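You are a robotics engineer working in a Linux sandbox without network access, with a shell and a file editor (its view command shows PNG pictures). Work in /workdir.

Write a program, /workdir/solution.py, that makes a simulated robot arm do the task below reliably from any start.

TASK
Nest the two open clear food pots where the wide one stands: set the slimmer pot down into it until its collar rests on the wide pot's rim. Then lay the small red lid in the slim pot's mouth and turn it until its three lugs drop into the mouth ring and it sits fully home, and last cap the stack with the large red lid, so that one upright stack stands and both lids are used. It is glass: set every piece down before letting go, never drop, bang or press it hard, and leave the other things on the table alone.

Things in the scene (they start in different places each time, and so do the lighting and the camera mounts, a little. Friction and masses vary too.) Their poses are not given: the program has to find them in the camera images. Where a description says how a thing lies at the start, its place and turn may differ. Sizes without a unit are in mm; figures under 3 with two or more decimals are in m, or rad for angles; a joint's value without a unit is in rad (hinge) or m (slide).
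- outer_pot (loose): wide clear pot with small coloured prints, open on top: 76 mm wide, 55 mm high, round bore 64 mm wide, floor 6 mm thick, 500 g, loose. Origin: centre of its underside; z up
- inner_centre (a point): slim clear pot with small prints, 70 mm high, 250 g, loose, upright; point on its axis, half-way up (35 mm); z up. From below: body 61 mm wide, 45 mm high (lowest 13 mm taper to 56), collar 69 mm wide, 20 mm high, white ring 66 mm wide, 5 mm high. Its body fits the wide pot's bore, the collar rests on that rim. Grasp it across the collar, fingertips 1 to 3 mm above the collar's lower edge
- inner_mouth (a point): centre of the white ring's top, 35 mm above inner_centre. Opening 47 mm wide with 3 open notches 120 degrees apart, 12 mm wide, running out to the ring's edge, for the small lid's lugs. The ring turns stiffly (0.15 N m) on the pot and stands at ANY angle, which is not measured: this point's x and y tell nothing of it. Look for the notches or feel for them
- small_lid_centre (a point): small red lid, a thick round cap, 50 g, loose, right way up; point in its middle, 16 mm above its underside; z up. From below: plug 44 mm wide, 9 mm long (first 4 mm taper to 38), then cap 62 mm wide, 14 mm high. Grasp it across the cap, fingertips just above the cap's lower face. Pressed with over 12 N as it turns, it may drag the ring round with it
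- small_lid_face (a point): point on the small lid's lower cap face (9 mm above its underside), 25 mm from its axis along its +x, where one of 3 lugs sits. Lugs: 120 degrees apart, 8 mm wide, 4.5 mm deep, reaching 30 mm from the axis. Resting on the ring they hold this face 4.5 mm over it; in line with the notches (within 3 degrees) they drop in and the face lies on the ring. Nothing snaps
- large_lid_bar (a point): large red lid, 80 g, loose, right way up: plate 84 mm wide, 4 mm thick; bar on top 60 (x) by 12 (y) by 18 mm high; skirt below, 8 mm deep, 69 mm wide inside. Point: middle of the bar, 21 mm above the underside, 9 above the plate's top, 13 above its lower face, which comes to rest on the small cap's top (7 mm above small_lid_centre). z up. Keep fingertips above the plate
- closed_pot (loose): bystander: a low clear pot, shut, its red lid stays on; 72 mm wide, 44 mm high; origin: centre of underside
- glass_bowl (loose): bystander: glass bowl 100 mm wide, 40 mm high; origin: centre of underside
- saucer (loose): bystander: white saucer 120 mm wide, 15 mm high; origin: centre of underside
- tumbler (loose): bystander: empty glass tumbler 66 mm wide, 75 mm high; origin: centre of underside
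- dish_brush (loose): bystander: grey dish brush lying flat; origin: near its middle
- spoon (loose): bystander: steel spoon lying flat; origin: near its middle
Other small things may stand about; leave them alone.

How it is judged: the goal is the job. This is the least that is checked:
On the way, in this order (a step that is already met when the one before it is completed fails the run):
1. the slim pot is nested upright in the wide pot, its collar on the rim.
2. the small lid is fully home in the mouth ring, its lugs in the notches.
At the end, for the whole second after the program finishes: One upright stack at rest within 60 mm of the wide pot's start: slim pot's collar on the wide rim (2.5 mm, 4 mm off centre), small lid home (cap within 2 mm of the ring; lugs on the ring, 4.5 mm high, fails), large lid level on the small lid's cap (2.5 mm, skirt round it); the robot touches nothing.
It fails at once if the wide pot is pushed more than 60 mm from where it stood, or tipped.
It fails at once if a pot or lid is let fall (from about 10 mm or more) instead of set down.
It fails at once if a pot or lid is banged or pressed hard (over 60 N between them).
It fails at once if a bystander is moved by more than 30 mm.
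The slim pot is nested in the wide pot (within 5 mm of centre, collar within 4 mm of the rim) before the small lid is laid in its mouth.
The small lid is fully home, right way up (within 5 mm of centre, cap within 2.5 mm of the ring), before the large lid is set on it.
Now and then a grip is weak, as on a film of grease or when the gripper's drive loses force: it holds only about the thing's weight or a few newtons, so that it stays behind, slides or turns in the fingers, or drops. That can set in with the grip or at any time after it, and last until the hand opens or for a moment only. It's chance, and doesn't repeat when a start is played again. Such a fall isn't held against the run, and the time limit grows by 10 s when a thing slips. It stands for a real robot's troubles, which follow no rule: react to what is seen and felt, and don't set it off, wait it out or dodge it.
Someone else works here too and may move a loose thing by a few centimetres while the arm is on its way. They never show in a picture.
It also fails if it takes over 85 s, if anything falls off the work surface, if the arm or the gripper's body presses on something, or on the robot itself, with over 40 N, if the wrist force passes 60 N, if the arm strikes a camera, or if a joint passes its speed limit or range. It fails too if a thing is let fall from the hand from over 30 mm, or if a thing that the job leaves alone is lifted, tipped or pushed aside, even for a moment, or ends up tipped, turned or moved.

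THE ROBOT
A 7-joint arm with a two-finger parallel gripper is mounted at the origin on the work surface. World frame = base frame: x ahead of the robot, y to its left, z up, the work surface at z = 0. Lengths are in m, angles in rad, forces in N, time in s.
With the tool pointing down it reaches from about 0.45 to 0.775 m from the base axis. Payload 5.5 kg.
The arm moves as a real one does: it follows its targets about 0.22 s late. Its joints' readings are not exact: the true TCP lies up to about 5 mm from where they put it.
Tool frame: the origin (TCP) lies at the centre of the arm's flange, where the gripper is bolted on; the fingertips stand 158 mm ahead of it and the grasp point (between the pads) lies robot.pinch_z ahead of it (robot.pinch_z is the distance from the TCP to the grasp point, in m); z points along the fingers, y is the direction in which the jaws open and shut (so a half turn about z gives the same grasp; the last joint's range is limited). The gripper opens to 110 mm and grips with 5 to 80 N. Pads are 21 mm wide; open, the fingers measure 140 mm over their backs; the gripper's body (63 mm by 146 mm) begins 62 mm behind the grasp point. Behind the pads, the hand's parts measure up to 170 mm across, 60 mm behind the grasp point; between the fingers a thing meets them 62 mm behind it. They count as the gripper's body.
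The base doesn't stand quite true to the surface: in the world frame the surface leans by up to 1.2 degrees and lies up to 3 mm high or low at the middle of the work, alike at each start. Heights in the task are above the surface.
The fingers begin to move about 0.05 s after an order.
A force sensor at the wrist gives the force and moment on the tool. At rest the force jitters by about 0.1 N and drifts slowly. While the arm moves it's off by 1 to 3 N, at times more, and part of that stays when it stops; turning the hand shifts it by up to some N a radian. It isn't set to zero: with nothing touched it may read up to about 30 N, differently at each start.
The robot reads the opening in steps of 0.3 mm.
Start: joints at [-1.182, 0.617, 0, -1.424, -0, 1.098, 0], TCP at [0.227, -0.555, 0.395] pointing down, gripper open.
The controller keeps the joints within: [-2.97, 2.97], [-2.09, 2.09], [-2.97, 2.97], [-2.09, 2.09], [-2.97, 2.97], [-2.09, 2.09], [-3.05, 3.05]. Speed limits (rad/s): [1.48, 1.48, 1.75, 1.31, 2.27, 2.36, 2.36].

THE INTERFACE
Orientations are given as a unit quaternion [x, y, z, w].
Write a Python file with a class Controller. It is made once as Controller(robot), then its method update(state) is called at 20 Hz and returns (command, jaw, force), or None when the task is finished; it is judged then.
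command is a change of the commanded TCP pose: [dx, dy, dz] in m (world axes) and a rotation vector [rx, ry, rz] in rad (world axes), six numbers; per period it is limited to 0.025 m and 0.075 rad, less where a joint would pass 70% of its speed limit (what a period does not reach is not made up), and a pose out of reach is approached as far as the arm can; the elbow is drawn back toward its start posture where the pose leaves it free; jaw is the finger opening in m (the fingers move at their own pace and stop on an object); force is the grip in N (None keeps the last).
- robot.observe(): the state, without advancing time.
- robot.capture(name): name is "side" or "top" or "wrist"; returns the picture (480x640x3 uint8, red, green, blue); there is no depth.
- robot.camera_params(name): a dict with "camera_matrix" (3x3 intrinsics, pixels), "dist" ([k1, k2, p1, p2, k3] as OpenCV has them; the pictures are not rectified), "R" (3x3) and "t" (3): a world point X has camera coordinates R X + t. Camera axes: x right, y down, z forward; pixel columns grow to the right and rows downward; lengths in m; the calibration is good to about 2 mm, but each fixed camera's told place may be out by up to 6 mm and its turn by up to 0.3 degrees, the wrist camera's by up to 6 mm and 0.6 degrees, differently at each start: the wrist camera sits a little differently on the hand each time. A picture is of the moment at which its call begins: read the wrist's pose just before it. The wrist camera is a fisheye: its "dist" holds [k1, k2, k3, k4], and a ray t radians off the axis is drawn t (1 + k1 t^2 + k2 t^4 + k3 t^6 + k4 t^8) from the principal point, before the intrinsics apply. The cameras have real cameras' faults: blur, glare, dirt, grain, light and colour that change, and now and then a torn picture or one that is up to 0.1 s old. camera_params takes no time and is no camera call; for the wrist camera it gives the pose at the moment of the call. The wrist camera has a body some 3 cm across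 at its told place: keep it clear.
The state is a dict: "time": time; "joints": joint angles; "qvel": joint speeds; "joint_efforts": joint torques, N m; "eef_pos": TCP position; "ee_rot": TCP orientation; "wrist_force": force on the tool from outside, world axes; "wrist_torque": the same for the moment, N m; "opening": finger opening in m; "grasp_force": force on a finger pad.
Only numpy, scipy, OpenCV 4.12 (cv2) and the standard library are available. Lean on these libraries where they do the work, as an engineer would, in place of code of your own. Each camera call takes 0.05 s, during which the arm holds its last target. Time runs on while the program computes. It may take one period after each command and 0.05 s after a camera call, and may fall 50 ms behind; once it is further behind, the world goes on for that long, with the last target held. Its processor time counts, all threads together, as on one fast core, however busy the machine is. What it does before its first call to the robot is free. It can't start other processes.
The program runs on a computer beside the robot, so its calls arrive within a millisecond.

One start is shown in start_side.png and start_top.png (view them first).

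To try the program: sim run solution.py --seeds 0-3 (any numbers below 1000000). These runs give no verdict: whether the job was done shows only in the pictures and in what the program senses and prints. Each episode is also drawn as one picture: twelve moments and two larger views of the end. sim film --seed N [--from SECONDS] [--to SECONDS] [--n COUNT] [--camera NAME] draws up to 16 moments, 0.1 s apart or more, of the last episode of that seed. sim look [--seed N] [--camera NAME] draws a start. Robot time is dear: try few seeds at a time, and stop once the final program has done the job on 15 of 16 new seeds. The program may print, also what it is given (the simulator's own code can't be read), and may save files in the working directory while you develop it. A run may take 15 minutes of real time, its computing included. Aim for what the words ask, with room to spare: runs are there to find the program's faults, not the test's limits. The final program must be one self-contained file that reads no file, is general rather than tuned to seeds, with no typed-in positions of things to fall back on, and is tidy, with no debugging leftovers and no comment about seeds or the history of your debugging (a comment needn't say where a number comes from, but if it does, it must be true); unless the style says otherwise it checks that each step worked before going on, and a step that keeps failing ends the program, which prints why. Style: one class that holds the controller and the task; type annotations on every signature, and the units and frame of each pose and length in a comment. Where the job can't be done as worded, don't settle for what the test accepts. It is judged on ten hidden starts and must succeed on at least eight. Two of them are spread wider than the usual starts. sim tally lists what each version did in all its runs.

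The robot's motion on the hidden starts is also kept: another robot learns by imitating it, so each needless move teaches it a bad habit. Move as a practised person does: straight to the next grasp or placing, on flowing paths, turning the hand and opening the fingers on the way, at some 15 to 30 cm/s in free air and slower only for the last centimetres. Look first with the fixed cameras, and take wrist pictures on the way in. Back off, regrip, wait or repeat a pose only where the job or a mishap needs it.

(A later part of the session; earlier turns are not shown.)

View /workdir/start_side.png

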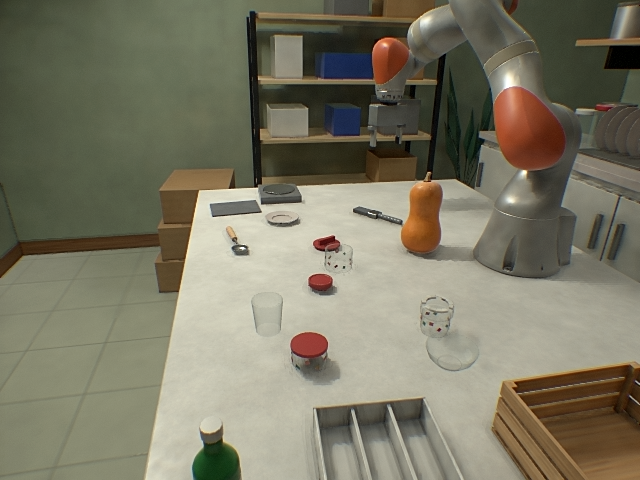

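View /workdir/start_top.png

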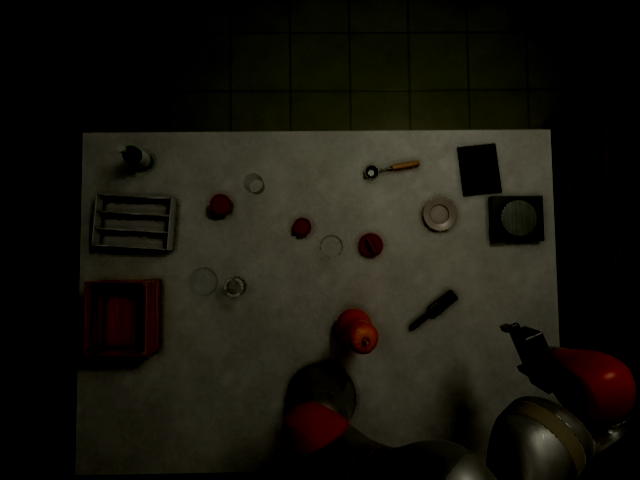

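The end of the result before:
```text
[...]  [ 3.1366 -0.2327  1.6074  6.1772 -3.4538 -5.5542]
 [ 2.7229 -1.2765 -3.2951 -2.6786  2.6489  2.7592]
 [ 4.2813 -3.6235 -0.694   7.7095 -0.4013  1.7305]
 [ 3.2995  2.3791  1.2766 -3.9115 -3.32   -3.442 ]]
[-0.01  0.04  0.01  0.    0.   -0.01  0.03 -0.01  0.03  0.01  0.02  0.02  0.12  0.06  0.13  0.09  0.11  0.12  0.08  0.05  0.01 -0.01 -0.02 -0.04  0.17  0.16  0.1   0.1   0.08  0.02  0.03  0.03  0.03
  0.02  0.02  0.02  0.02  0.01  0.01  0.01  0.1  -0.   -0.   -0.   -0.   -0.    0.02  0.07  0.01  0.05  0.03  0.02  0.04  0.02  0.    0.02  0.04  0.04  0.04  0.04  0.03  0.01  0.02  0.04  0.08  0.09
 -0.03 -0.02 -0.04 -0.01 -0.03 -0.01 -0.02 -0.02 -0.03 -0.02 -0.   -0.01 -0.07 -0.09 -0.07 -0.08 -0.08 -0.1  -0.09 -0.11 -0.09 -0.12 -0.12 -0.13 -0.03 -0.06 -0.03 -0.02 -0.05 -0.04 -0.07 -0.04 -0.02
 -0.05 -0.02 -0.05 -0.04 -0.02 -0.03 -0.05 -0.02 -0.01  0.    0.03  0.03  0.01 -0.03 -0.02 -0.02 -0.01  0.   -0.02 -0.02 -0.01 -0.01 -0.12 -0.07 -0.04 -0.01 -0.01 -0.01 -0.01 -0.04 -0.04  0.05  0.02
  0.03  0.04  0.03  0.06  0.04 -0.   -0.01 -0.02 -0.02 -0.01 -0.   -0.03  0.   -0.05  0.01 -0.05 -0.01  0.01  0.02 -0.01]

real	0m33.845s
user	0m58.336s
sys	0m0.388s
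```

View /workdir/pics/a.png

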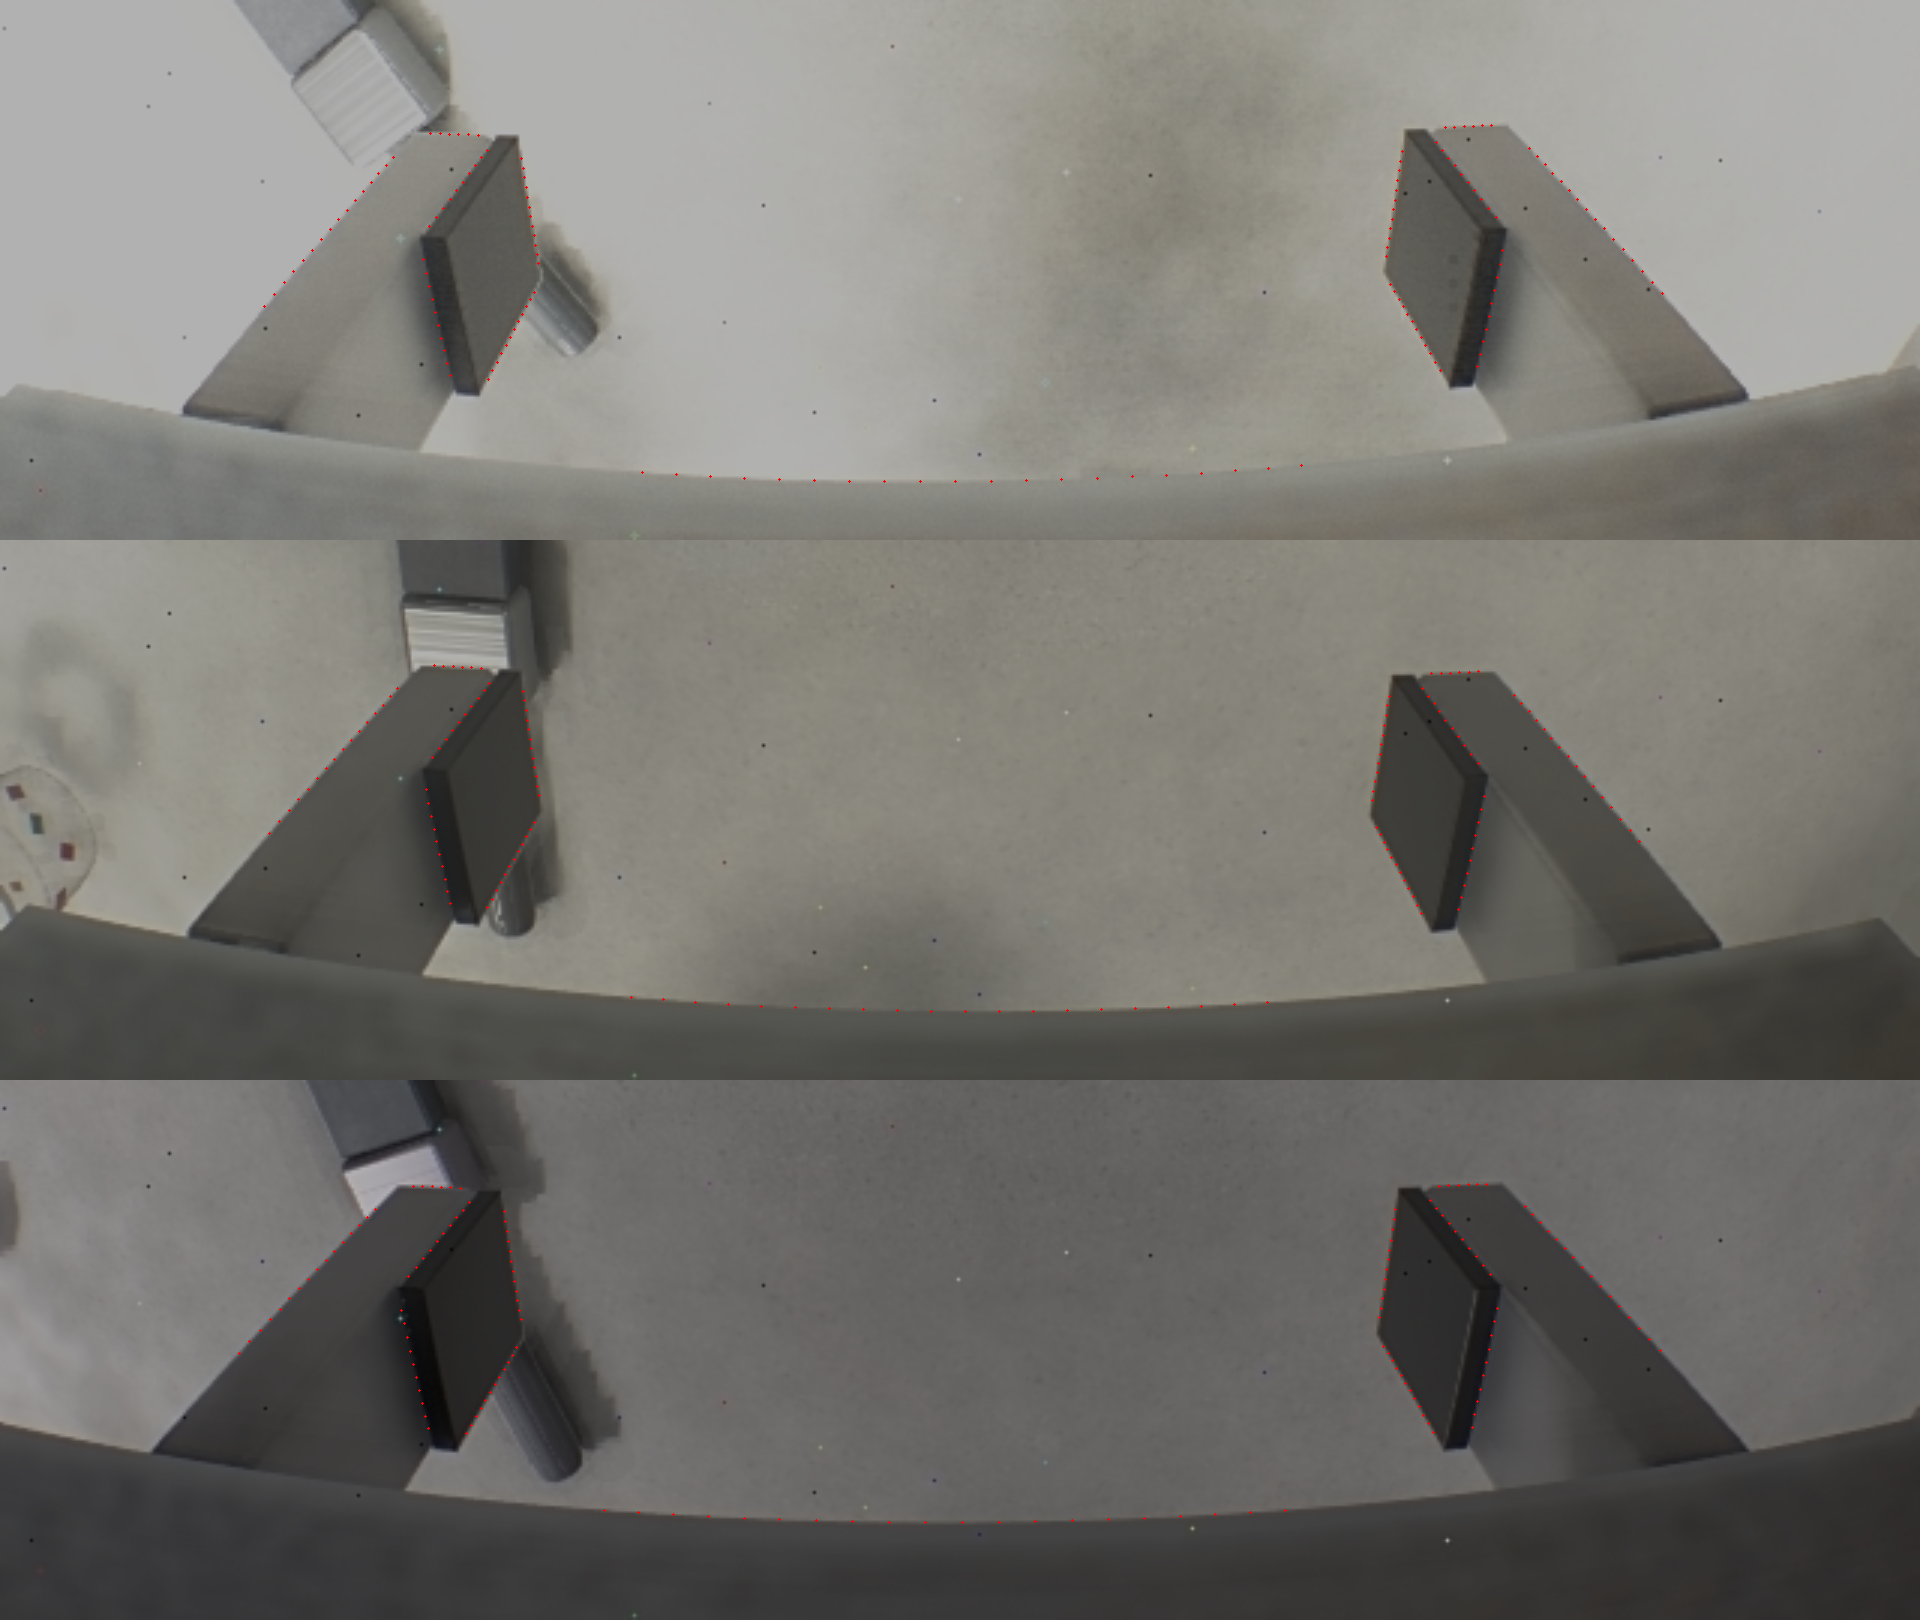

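```bash
cd /workdir; cat > dev/probe2.py <<'E'
import numpy as np, pickle, os
class Controller:
    def __init__(s, robot): s.r=robot
    def update(s, st):
        d={'st':st}
        for n,k in [('side',3),('top',2),('wrist',1)]:
            d[n]=(s.r.camera_params(n),[s.r.capture(n) for i in range(k)])
        k=len([f for f in os.listdir('/workdir/data') if f.startswith('fx')])
        pickle.dump(d,open(f'/workdir/data/fx_{k:02d}_{os.getpid()}.pkl','wb')); print(k,os.getpid())
E
python3 - <<'E'
s=open('dev/probe1.py').read()
i=s.index("        s.tag='go'")
s=s[:i].replace('p1.pkl','p3.pkl')+'''        s.tag='go'
        yield from s.move([*slim,0.30],-0.3,2.5)
        for nm,xy in [('slim',slim),('wide',wide)]:
            s.tag=nm
            for k,yaw in enumerate(np.linspace(-2.0,2.0,6)*(1 if nm=='slim' else -1)):
                off=np.array([np.cos(yaw),np.sin(yaw)])*(0.035 if np.cos(yaw)>0 else 0.0)
                yield from s.move([*(xy+off),0.25+.02*(k%2)],yaw,0.9 if k else 1.8); yield from s.wait(0.5); s.snap()
'''
open('dev/probe3.py','w').write(s)
E
sim run dev/probe3.py --seeds 0;  sim run dev/probe2.py --seeds 2-21 | grep -v peaks | tr '\n' ' '
```

```text
seed 0: ran (23.05 s)
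  peaks (forces smoothed over 0.04 s; joint_speed as a share of its limit): {'wrist_N': 0.96, 'joint_speed': 0.51}
  printed:
    [ 0.47167731 -0.14054553] [0.47969975 0.07600652] [0.57531945 0.13306559] [ 0.58494798 -0.0968617 ]
seed 0 drawn, picture: /workdir/pics/film_4_0.png
1 run
seed 2: ran (1.6 s)   printed:     2 10325 seed 3: ran (1.6 s)   printed:     1 10330 seed 4: ran (1.6 s)   printed:     3 10332 seed 5: ran (1.6 s)   printed:     0 10331 seed 6: ran (1.6 s)   printed:     5 11608 seed 7: ran (1.6 s)   printed:     6 11611 seed 8: ran (1.6 s)   printed:     4 11612 seed 9: ran (1.6 s)   printed:     7 11617 seed 10: ran (1.6 s)   printed:     8 12888 seed 11: ran (1.6 s)   printed:     10 12891 seed 12: ran (1.6 s)   printed:     9 12894 seed 13: ran (1.6 s)   printed:     11 12897 seed 14: ran (1.6 s)   printed:     14 14164 seed 15: ran (1.6 s)   printed:     12 14167 seed 16: ran (1.6 s)   printed:     13 14171 seed 17: ran (1.6 s)   printed:     15 14174 seed 18: ran (1.6 s)   printed:     19 15445 seed 19: ran (1.6 s)   printed:     16 15448 seed 20: ran (1.6 s)   printed:     18 15451 seed 21: ran (1.6 s)   printed:     17 15454 20 run
```

```bash
cd /workdir; i=2; for p in 10325 10330 10332 10331 11608 11611 11612 11617 12888 12891 12894 12897 14164 14167 14171 14174 15445 15448 15451 15454; do mv data/fx_*_$p.pkl data/s_$i.pkl; i=$((i+1)); done; mv data/p0_0* data/s_0.pkl; mv data/p0_1* data/s_1.pkl
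cat > dev/blob.py <<'E'
import pickle,cv2,numpy as np
def blobs(im):
    f=cv2.medianBlur(im,3)
    sm=cv2.resize(f,(80,60),interpolation=cv2.INTER_AREA)
    bg=cv2.resize(cv2.medianBlur(sm,7),(640,480)).astype(np.float32)
    wb=np.median(sm[:45].reshape(-1,3),0); wb=wb/wb.mean()
    g=f.astype(np.float32)/wb.astype(np.float32)
    den=g.mean(2)+.25*bg.mean(2)+5
    a=(g[...,0]-g[...,1])/den; b=((g[...,0]+g[...,1])/2-g[...,2])/den
    c=np.hypot(a,b*.8)
    n,L,S,C=cv2.connectedComponentsWithStats((c>.11).astype(np.uint8))
    out=[]
    for i in range(1,n):
        x,y,w,h,A=S[i]
        if A<6 or A>900: continue
        m=L[y:y+h,x:x+w]==i; cc=c[y:y+h,x:x+w]*m; pk=np.percentile(cc[m],80)
        wt=np.clip(cc/pk-.35,0,.35); yy,xx=np.mgrid[y:y+h,x:x+w]
        out.append([(wt*xx).sum()/wt.sum(),(wt*yy).sum()/wt.sum(),A,(a[y:y+h,x:x+w]*wt).sum()/wt.sum(),(b[y:y+h,x:x+w]*wt).sum()/wt.sum()])
    return np.array(out).reshape(-1,5),c
if __name__=='__main__':
    log,ims=pickle.load(open('data/p3.pkl','rb')); o=[]
    from scipy.spatial.transform import Rotation as Rot
    for tag,_,st,p,im in ims[1:]:
        Rt=Rot.from_quat(st['ee_rot']).as_matrix();print(Rt.T@(-p['R'].T@p['t']-st['eef_pos']))
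        B,c=blobs(im); v=cv2.resize(im[110:410,170:470],None,fx=1.6,fy=1.6)
        for b in B:
            q=(int((b[0]-170)*1.6),int((b[1]-110)*1.6)); cv2.circle(v,q,10,(0,0,255)); cv2.putText(v,'%.0f,%.0f'%(b[3]*100,b[4]*100),(q[0]+10,q[1]),0,.4,(0,0,0))
        o.append(v)
    cv2.imwrite('pics/a.png',np.vstack([np.hstack(o[i*4:i*4+4]) for i in range(3)])[...,::-1])
E
python3 dev/blob.py
```

View /workdir/pics/a.png

```text
[-0.07225798 -0.00141828  0.01994114]
[-0.07225738 -0.00141397  0.01994429]
[-0.072263   -0.00141994  0.01994042]
[-0.0722554  -0.0014281   0.01994221]
[-0.07226696 -0.00142259  0.0199402 ]
[-0.07226547 -0.0014223   0.01994085]
[-0.07225871 -0.00142714  0.01994106]
[-0.07225992 -0.00142409  0.01993669]
[-0.07225529 -0.00142553  0.01995334]
[-0.07226348 -0.0014296   0.01994334]
[-0.07226709 -0.00142395  0.01994133]
[-0.07225735 -0.00142475  0.01994249]
```

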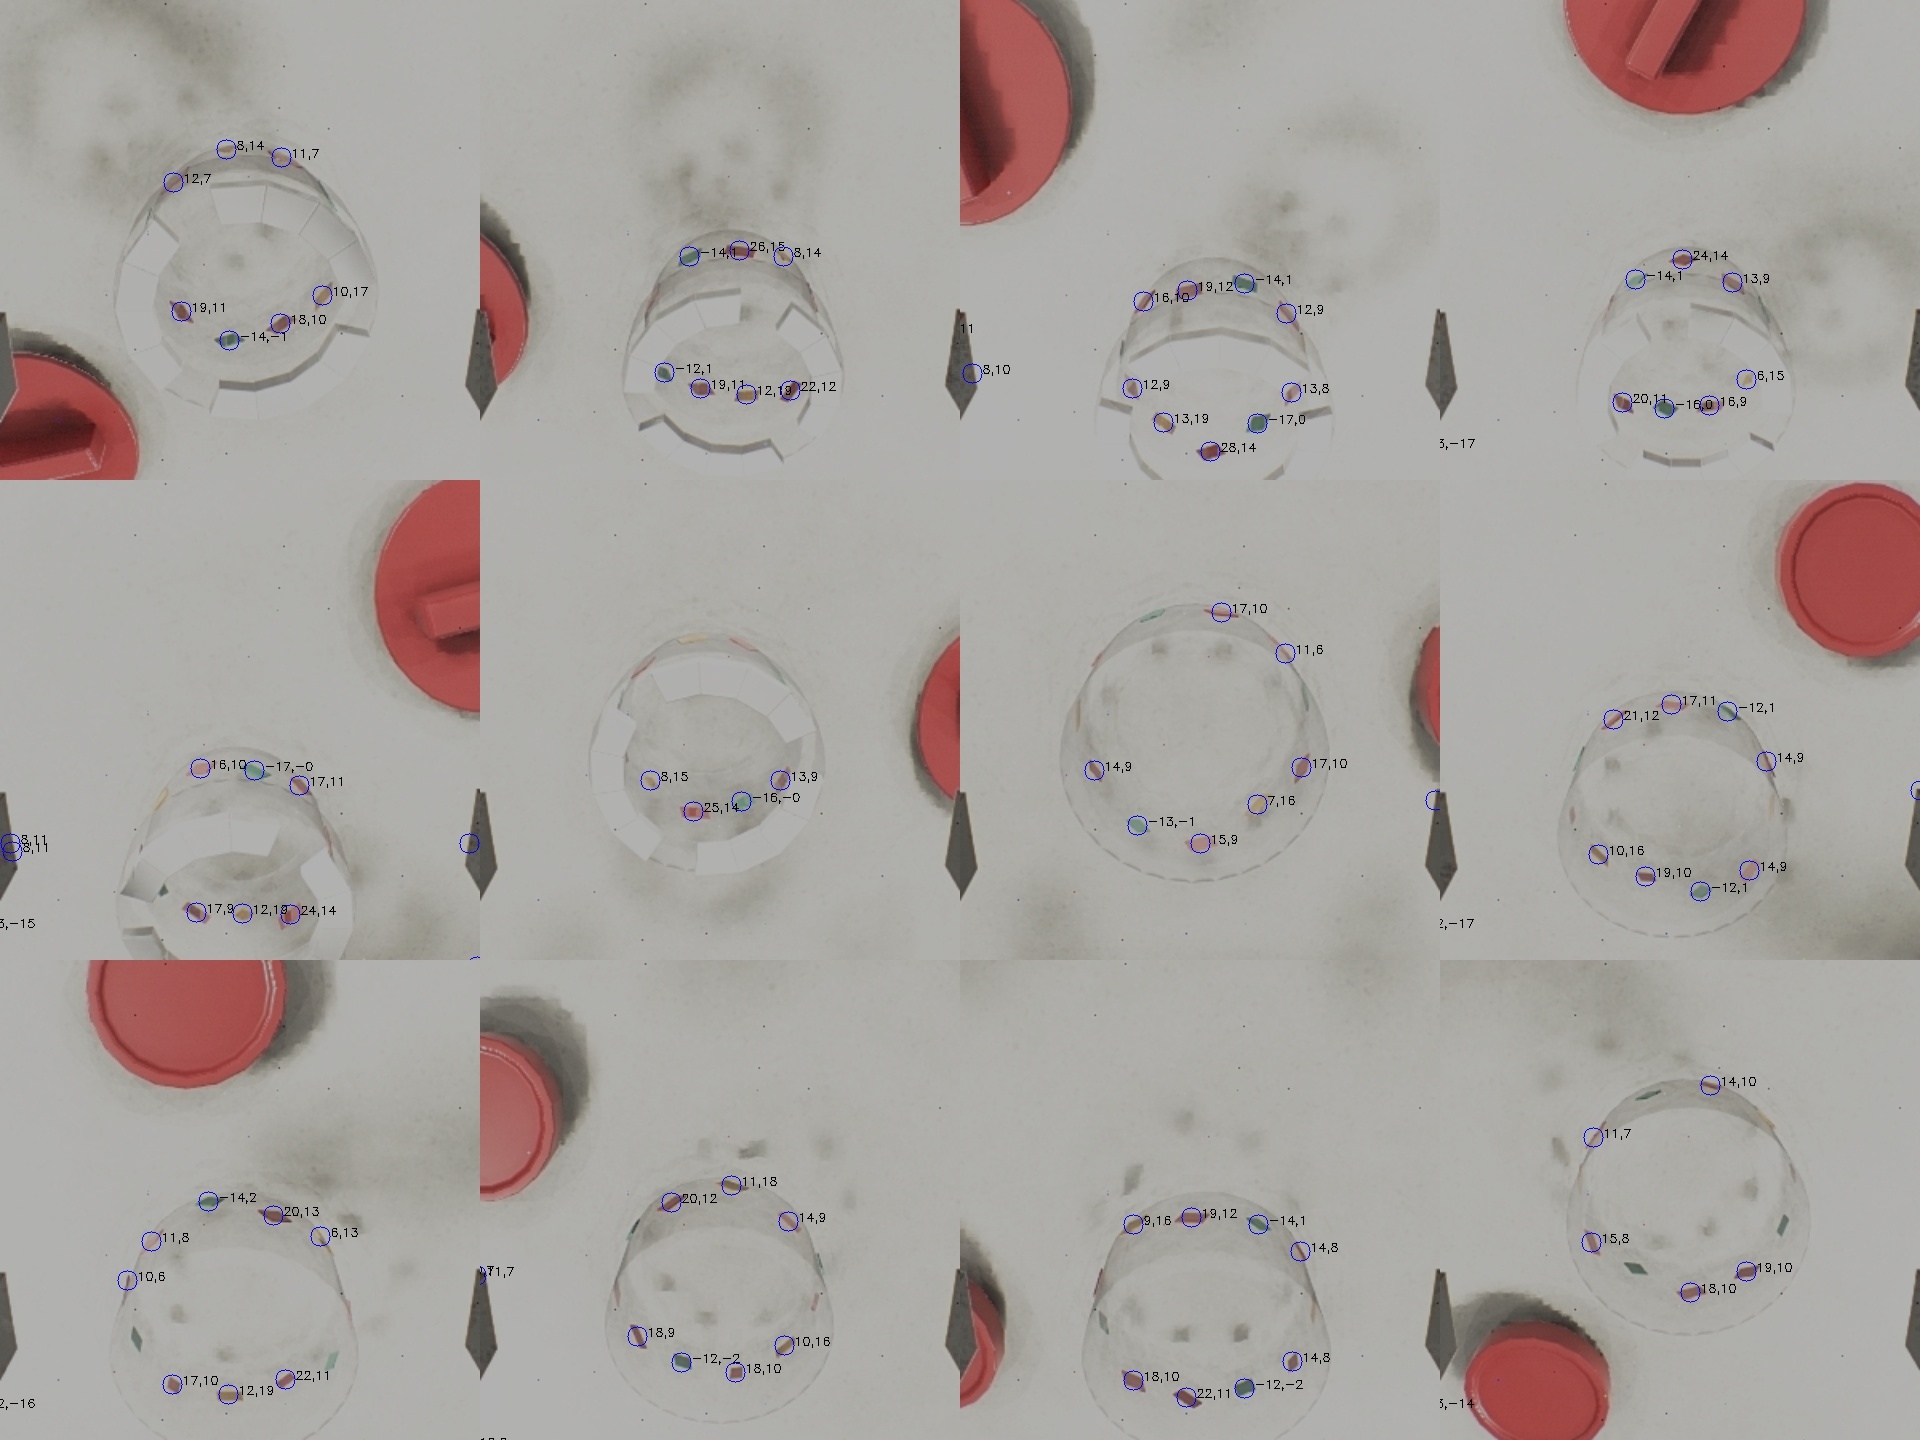

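```bash
cd /workdir; sed -i 's/c>.11/c>.065/' dev/blob.py; cat > dev/tri.py <<'E'
import sys; sys.path.insert(0,'dev')
from hand import *
from blob import blobs
m,E=pickle.load(open('data/hand.pkl','rb')); e=E[0]
V=pickle.load(open('data/p3.pkl','rb'))[1][1:]+ims[9:13]
def cam(st):
    Rt=Rot.from_quat(st['ee_rot']).as_matrix(); return Rot.from_rotvec(e[3:]).as_matrix()@R0@Rt.T, st['eef_pos']+Rt@(c0+e[:3])
def rays(u):
    n=cv2.fisheye.undistortPoints(u.reshape(-1,1,2).copy(),K,np.array([k1,0,0,0])).reshape(-1,2); d=np.c_[n,np.ones(len(n))]; return d/np.linalg.norm(d,axis=1)[:,None]
def pw(X,R,c):
    Y=(X-c)@R.T; r=np.hypot(Y[:,0],Y[:,1]); t=np.arctan2(r,Y[:,2]); s=t*(1+k1*t*t)/r
    return np.c_[K[0,0]*Y[:,0]*s+K[0,2],K[1,1]*Y[:,1]*s+K[1,2]]
for nm,xy in [('slim',[0.4717,-0.1405]),('wide',[0.4797,0.076])]:
    O=[]
    for tag,_,st,p,im in V:
        if tag!=nm: continue
        B,_=blobs(im); R,c=cam(st); cls=np.where(B[:,3]<0,1,np.where(B[:,4]>B[:,3],2,0)); O.append((R,c,B,rays(B[:,:2])@R,cls))
    P=[]
    for i,a in enumerate(O):
      for b in O[:i]:
        for da,ca in zip(a[3],a[4]):
          for db,cb in zip(b[3],b[4]):
            if ca!=cb or da@db>.985: continue
            t=np.linalg.lstsq(np.c_[da,-db],b[1]-a[1],rcond=None)[0]; p1=a[1]+t[0]*da;p2=b[1]+t[1]*db; X=(p1+p2)/2
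            if np.linalg.norm(p1-p2)<.0015 and .02<np.linalg.norm(X[:2]-xy)<.05 and 0<X[2]<.07:
                n=sum((np.linalg.norm(pw(X[None],o[0],o[1])-o[2][:,:2],axis=1)+99*(o[4]!=ca)).min()<3.5 for o in O); P.append([*X,ca,n])
    P=np.array(P); P=P[np.argsort(-P[:,4])]; Q=[]
    for p in P:
        if p[4]>=3 and all(np.linalg.norm(p[:3]-q[:3])>.011 for q in Q): Q.append(p)
    Q=np.array(Q); X=Q[:,:3].copy(); D=np.zeros((len(O),3))
    for it in range(4):
        M=[]
        for k,o in enumerate(O):
            d=np.linalg.norm(pw(X,o[0],o[1]+D[k])[:,None]-o[2][None,:,:2],axis=2)+99*(Q[:,3,None]!=o[4][None]); ok=d.min(1)<4; M.append((ok,o[2][d.argmin(1)[ok]]))
        def res(x):
            X=x[:3*len(Q)].reshape(-1,3);D=x[3*len(Q):].reshape(-1,3)
            return np.concatenate([(pw(X[ok],o[0],o[1]+d)-u[:,:2]).ravel() for (ok,u),o,d in zip(M,O,D)]+[D.ravel()/.001])
        s=least_squares(res,np.r_[X.ravel(),D.ravel()],x_scale=1e-3,loss='soft_l1',f_scale=.5); X=s.x[:3*len(Q)].reshape(-1,3);D=s.x[3*len(Q):].reshape(-1,3)
    print(nm,np.sqrt(np.mean(s.fun**2)),D*1e3)
    n=np.sum([ok for ok,u in M],0)
    g=n>=4
    cf=least_squares(lambda c:np.linalg.norm(X[g,:2]-c[:2],axis=1)-c[2],[*xy,.03],loss='soft_l1',f_scale=3e-4).x; print(cf)
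    d=X[:,:2]-cf[:2]; T=np.c_[np.degrees(np.arctan2(d[:,1],d[:,0])),np.linalg.norm(d,axis=1)*1e3,X[:,2]*1e3,Q[:,3],n]; print(T[np.argsort(T[:,0])].round(2))
E
python3 dev/tri.py
```

```text
slim 0.3524431607904577 [[-0.2457 -0.14   -0.2618]
 [ 0.0926  0.0999 -0.0307]
 [ 0.074  -0.0126 -0.0076]
 [-0.1139  0.0072  0.0264]
 [-0.1374 -0.0627  0.219 ]
 [ 0.3517  0.1491  0.0085]
 [-0.0876 -0.0663  0.0447]
 [ 0.1003  0.0273 -0.0098]]
[ 0.4687 -0.1441  0.0308]
[[-172.25   30.5    29.56    1.      4.  ]
 [-139.39   30.78   28.73    0.      6.  ]
 [-107.02   30.9    24.75    2.      5.  ]
 [ -73.73   30.68   35.13    0.      7.  ]
 [ -41.55   30.82   32.14    1.      4.  ]
 [  -7.99   30.74   37.97    0.      7.  ]
 [  24.35   30.72   26.69    0.      5.  ]
 [  57.27   30.8    33.04    1.      4.  ]
 [  90.16   30.68   26.7     0.      5.  ]
 [ 122.43   30.88   28.99    2.      7.  ]
 [ 154.98   30.85   39.49    0.      6.  ]]
wide 0.4889154557652629 [[ 0.1213  0.1811 -0.3301]
 [ 0.0116 -0.0578 -0.0384]
 [-0.1253  0.033   0.0816]
 [ 0.0267  0.0122 -0.0118]
 [ 0.1047  0.0144  0.2193]
 [-0.021  -0.1114 -0.0794]
 [-0.1242 -0.1437  0.0958]
 [ 0.0043  0.0753  0.0286]]
[0.4774 0.077  0.0384]
[[-160.29   38.34   19.      2.      8.  ]
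 [-127.72   38.5    15.79    0.      8.  ]
 [ -95.24   38.43   26.96    1.      5.  ]
 [ -62.16   38.32   30.26    0.      8.  ]
 [ -29.62   38.45   15.51    2.      6.  ]
 [   3.15   38.35   23.22    0.      8.  ]
 [  36.44   38.46   13.79    1.      4.  ]
 [  68.39   38.39   23.78    0.      6.  ]
 [ 101.25   38.39   21.28    0.      7.  ]
 [ 134.13   38.44   18.46    1.      7.  ]
 [ 166.78   38.37   22.34    0.      7.  ]]
```

```bash
cd /workdir; cat > dev/fx.py <<'E'
import pickle,cv2,numpy as np,time
np.set_printoptions(precision=3,suppress=True,linewidth=200)
PL=np.array([-.0033,-.0167,.005])
H={'slim':(.0308,np.array([26.7,33.0,26.7,29.0,39.5,29.6,28.7,24.8,35.1,32.1,38.0])*1e-3-.0057),
   'wide':(.0384,np.array([21.3,18.5,22.3,19.0,15.8,27.0,30.3,15.5,23.2,13.8,23.8])*1e-3-.002)}
COL=np.array([0,1,0,2,0,1,0,2,0,1,0])
S=.0025; X0,Y0,NX,NY=.25,-.55,270,440
def warp(f,p,h):
    A=np.array([[0,S,X0],[S,0,Y0],[0,0,0],[0,0,1.]]); A[2]=PL[0]*A[0]+PL[1]*A[1]+[0,0,PL[2]+h]
    return cv2.warpPerspective(f,p['camera_matrix']@np.c_[p['R'],p['t']]@A,(NY,NX),flags=cv2.INTER_LINEAR|cv2.WARP_INVERSE_MAP)
def proj(p,X): return cv2.projectPoints(np.array(X,float),cv2.Rodrigues(p['R'])[0],p['t'],p['camera_matrix'],None)[0].reshape(-1,2)
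def pmaps(im):
    L=np.log(im+12)
    def spot(g):
        g=cv2.GaussianBlur(g,(0,0),1.0)
        a=cv2.Sobel(g,-1,2,0);b=cv2.Sobel(g,-1,0,2);c=cv2.Sobel(g,-1,1,1)
        return (a+b)/2-np.hypot((a-b)/2,c)
    R,G,B=cv2.split(L)
    M=[spot(G-.4*R+.0*B),spot(R-.4*G+0*B),spot(B-.4*R)]
    return [np.clip(m/.07,0,1) for m in M]
def pot(M,p,k):
    r,hs=H[k]; W=[cv2.copyMakeBorder(warp(M[c],p,h),16,16,16,16,0) for h,c in zip(hs,COL)]
    best=np.zeros((NX,NY),np.float32); arg=np.zeros((NX,NY),np.float32)
    for yaw in np.arange(66)*2*np.pi/66:
        s=np.zeros((NX,NY),np.float32)
        for i,w in enumerate(W):
            a=yaw+i*2*np.pi/11; dx=round(r*np.cos(a)/S)+16; dy=round(r*np.sin(a)/S)+16
            s+=w[dx:dx+NX,dy:dy+NY]
        arg[s>best]=yaw; np.maximum(best,s,out=best)
    return best,arg
def peaks(s,n=3):
    s=s.copy();o=[]
    for _ in range(n):
        i,j=np.unravel_index(s.argmax(),s.shape); o.append((X0+i*S,Y0+j*S,s[i,j],i,j)); cv2.circle(s,(int(j),int(i)),24,-9,-1)
    return np.array(o)
if __name__=='__main__':
  out=[]
  for sd in range(22):
    d=pickle.load(open(f'data/s_{sd}.pkl','rb')); p,I=d['side']; t=time.time()
    im=cv2.undistort(np.mean(I[:3],0).astype(np.float32),p['camera_matrix'],p['dist']); M=pmaps(im)
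    v=cv2.resize(im.astype(np.uint8),None,fx=2,fy=2); s=f'{sd}'
    for k,col in [('slim',(0,0,255)),('wide',(0,160,0))]:
        b,a=pot(M,p,k); P=peaks(b); s+=f' {k} {P[0,:2]} {P[:,2]}'
        x,y=P[0,:2]; yaw=a[int(P[0,3]),int(P[0,4])]; r,hs=H[k]; an=yaw+np.arange(11)*2*np.pi/11
        for u in proj(p,np.c_[x+r*np.cos(an),y+r*np.sin(an),hs+PL@[x,y,1]]): cv2.circle(v,(int(u[0]*2+1),int(u[1]*2+1)),4,col)
    print(s,time.time()-t); out.append(v[400:720,480:960])
  cv2.imwrite('pics/a.png',np.vstack([np.hstack(out[i*4:i*4+4]) for i in range(5)])[...,::-1])
E
python3 dev/fx.py
```

View /workdir/pics/a.png

```text
0 slim [ 0.47 -0.13] [10.099  6.122  5.16 ] wide [0.478 0.088] [8.929 5.362 5.253] 0.09819865226745605
1 slim [0.57 0.22] [9.789 6.337 5.576] wide [0.575 0.042] [8.713 6.149 5.078] 0.08995270729064941
2 slim [ 0.538 -0.205] [9.309 6.512 5.594] wide [0.505 0.068] [9.54  6.053 5.003] 0.08128547668457031
3 slim [0.647 0.005] [9.994 5.841 5.494] wide [ 0.483 -0.093] [9.504 6.045 5.525] 0.08487677574157715
4 slim [0.585 0.125] [8.464 6.452 5.525] wide [ 0.5   -0.028] [9.05  6.285 5.827] 0.08690571784973145
5 slim [ 0.53  -0.215] [7.994 5.865 5.591] wide [0.417 0.107] [8.672 6.385 4.902] 0.09007382392883301
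6 slim [ 0.613 -0.145] [7.318 5.839 5.585] wide [ 0.478 -0.123] [8.771 5.59  5.165] 0.08571410179138184
7 slim [0.703 0.055] [9.42  5.839 5.124] wide [0.512 0.032] [8.271 6.31  5.146] 0.08529829978942871
8 slim [ 0.512 -0.093] [9.555 5.468 5.188] wide [0.443 0.025] [9.832 4.881 4.868] 0.0867464542388916
9 slim [0.605 0.152] [8.712 5.825 5.104] wide [ 0.593 -0.033] [9.322 6.025 5.124] 0.08371901512145996
10 slim [ 0.415 -0.163] [8.986 5.642 5.313] wide [ 0.6   -0.015] [9.608 5.807 5.772] 0.08223080635070801
11 slim [ 0.57  -0.113] [7.664 5.435 5.312] wide [0.458 0.045] [10.111  7.077  4.953] 0.08410453796386719
12 slim [0.557 0.28 ] [7.582 6.313 6.273] wide [0.488 0.13 ] [9.247 5.556 5.246] 0.082611083984375
13 slim [0.365 0.26 ] [7.758 5.882 5.021] wide [0.52  0.125] [10.     6.681  5.057] 0.08474349975585938
14 slim [ 0.43 -0.27] [8.203 6.564 6.021] wide [ 0.605 -0.02 ] [9.689 5.699 5.245] 0.08345580101013184
15 slim [ 0.593 -0.248] [7.777 6.459 5.883] wide [0.485 0.145] [10.105  5.999  5.282] 0.07904410362243652
16 slim [0.57  0.188] [9.416 6.011 5.33 ] wide [ 0.542 -0.093] [8.708 5.078 4.885] 0.08186078071594238
17 slim [0.545 0.01 ] [9.774 5.397 5.276] wide [ 0.453 -0.1  ] [7.531 5.844 5.379] 0.0790867805480957
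18 slim [0.663 0.11 ] [8.839 5.741 5.676] wide [ 0.448 -0.005] [7.309 6.322 4.994] 0.07947087287902832
19 slim [0.57 0.22] [8.445 6.021 5.58 ] wide [ 0.495 -0.078] [9.206 5.886 5.524] 0.0851137638092041
20 slim [ 0.468 -0.125] [9.06  6.094 5.675] wide [ 0.598 -0.03 ] [10.541  5.68   5.329] 0.08640623092651367
21 slim [0.665 0.055] [8.149 5.444 5.212] wide [ 0.535 -0.023] [9.481 6.242 5.039] 0.08180689811706543
```

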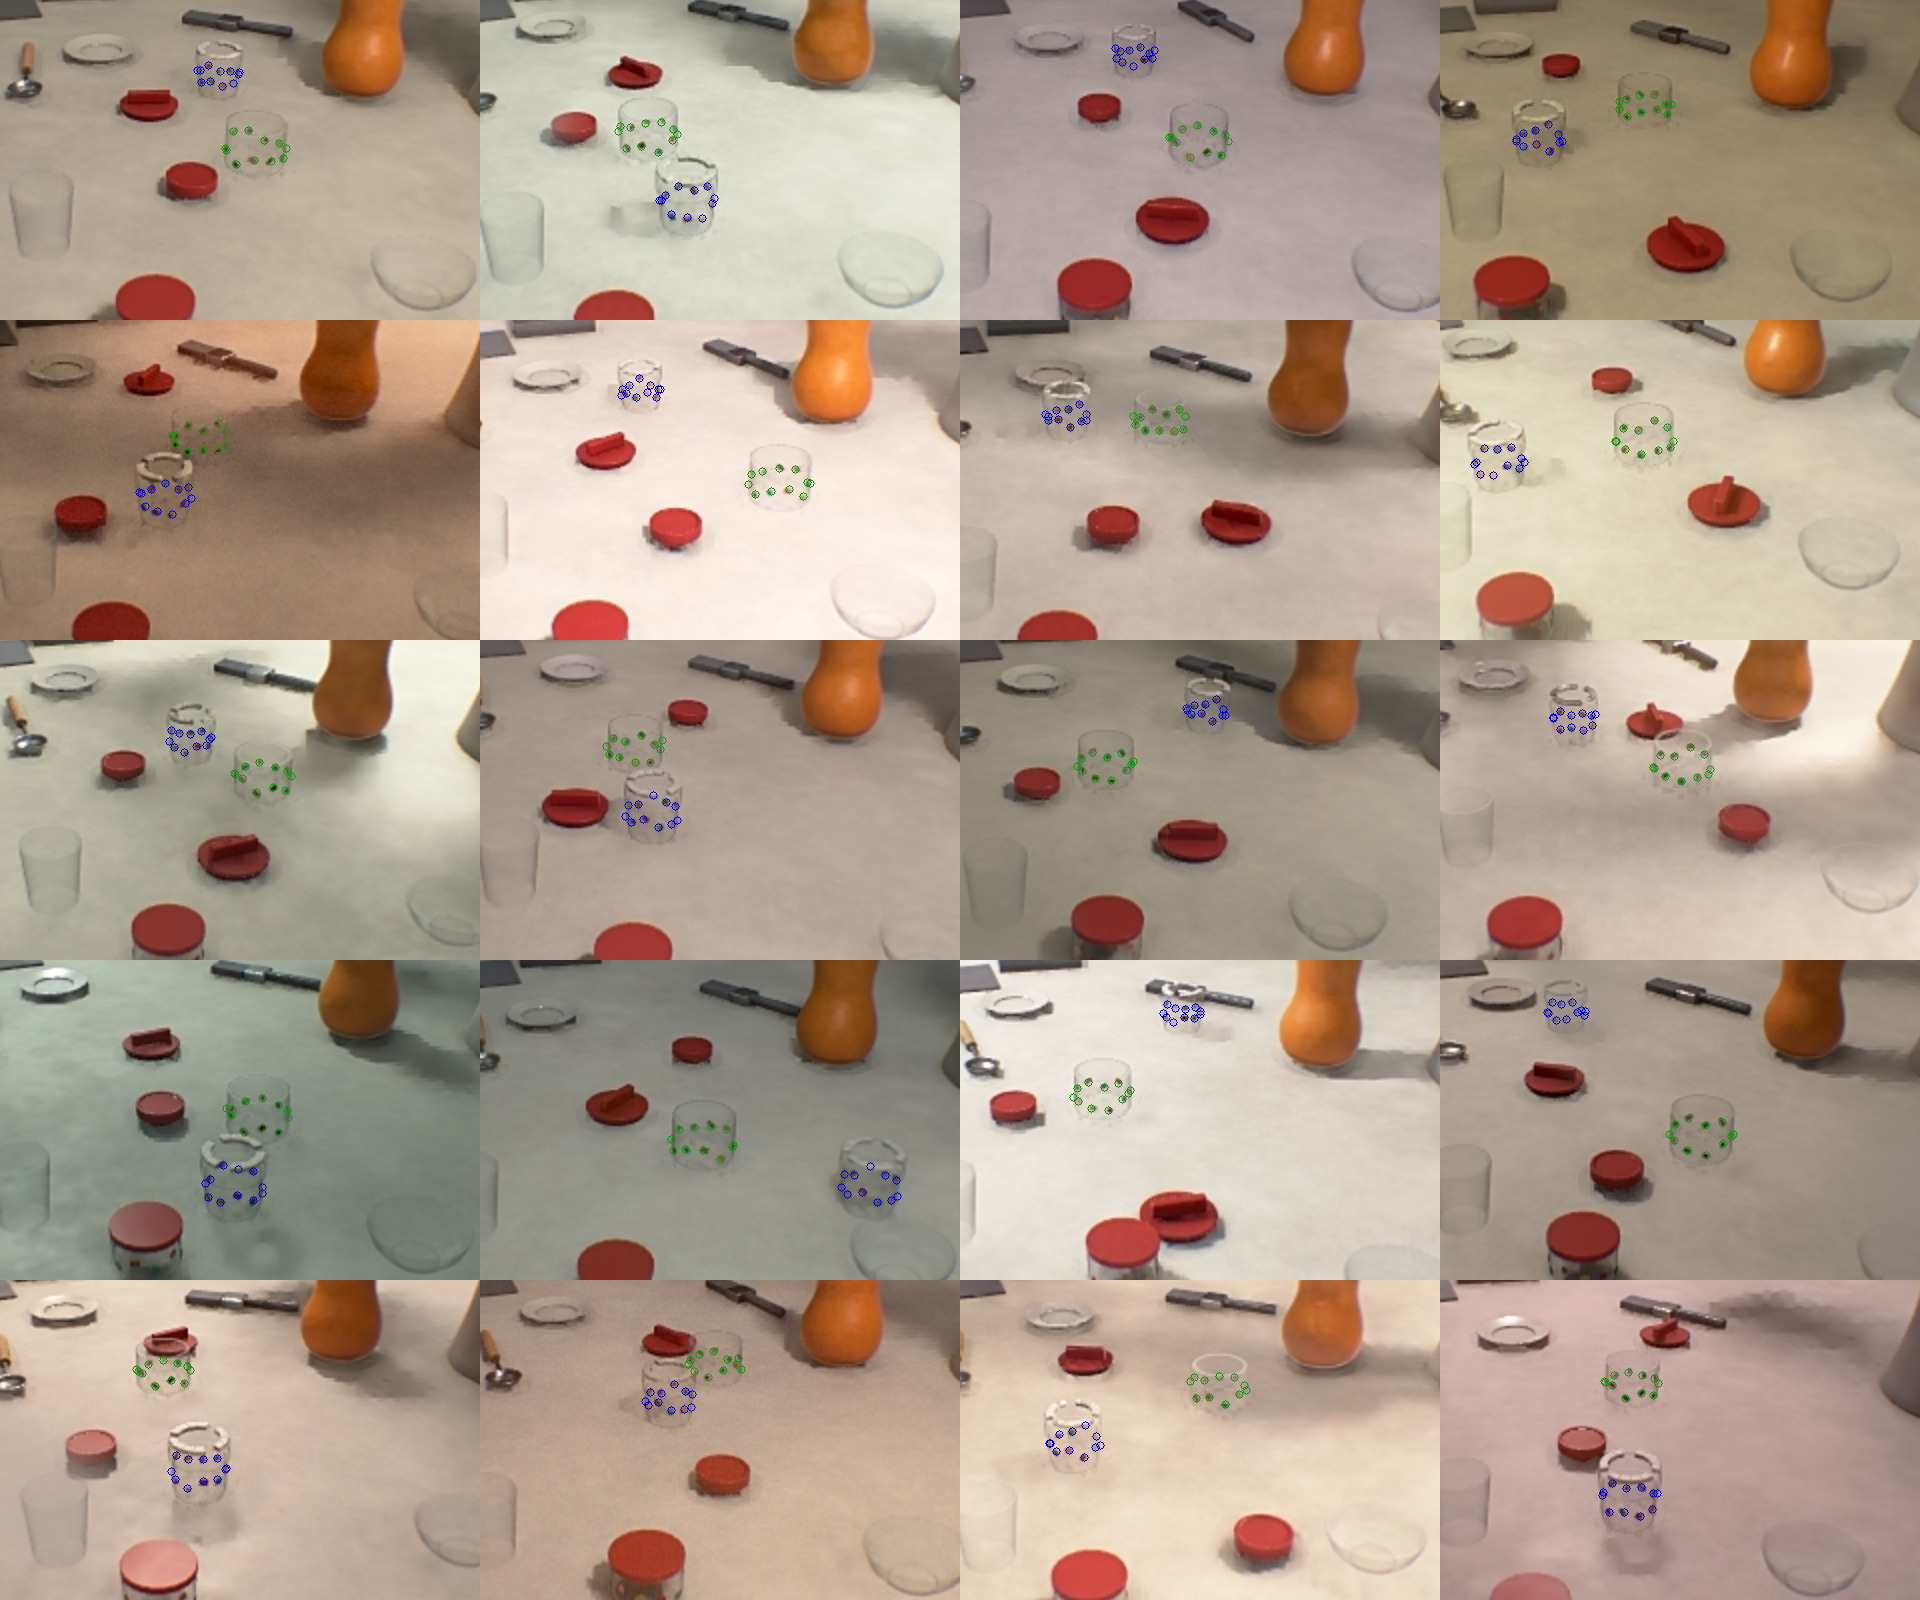

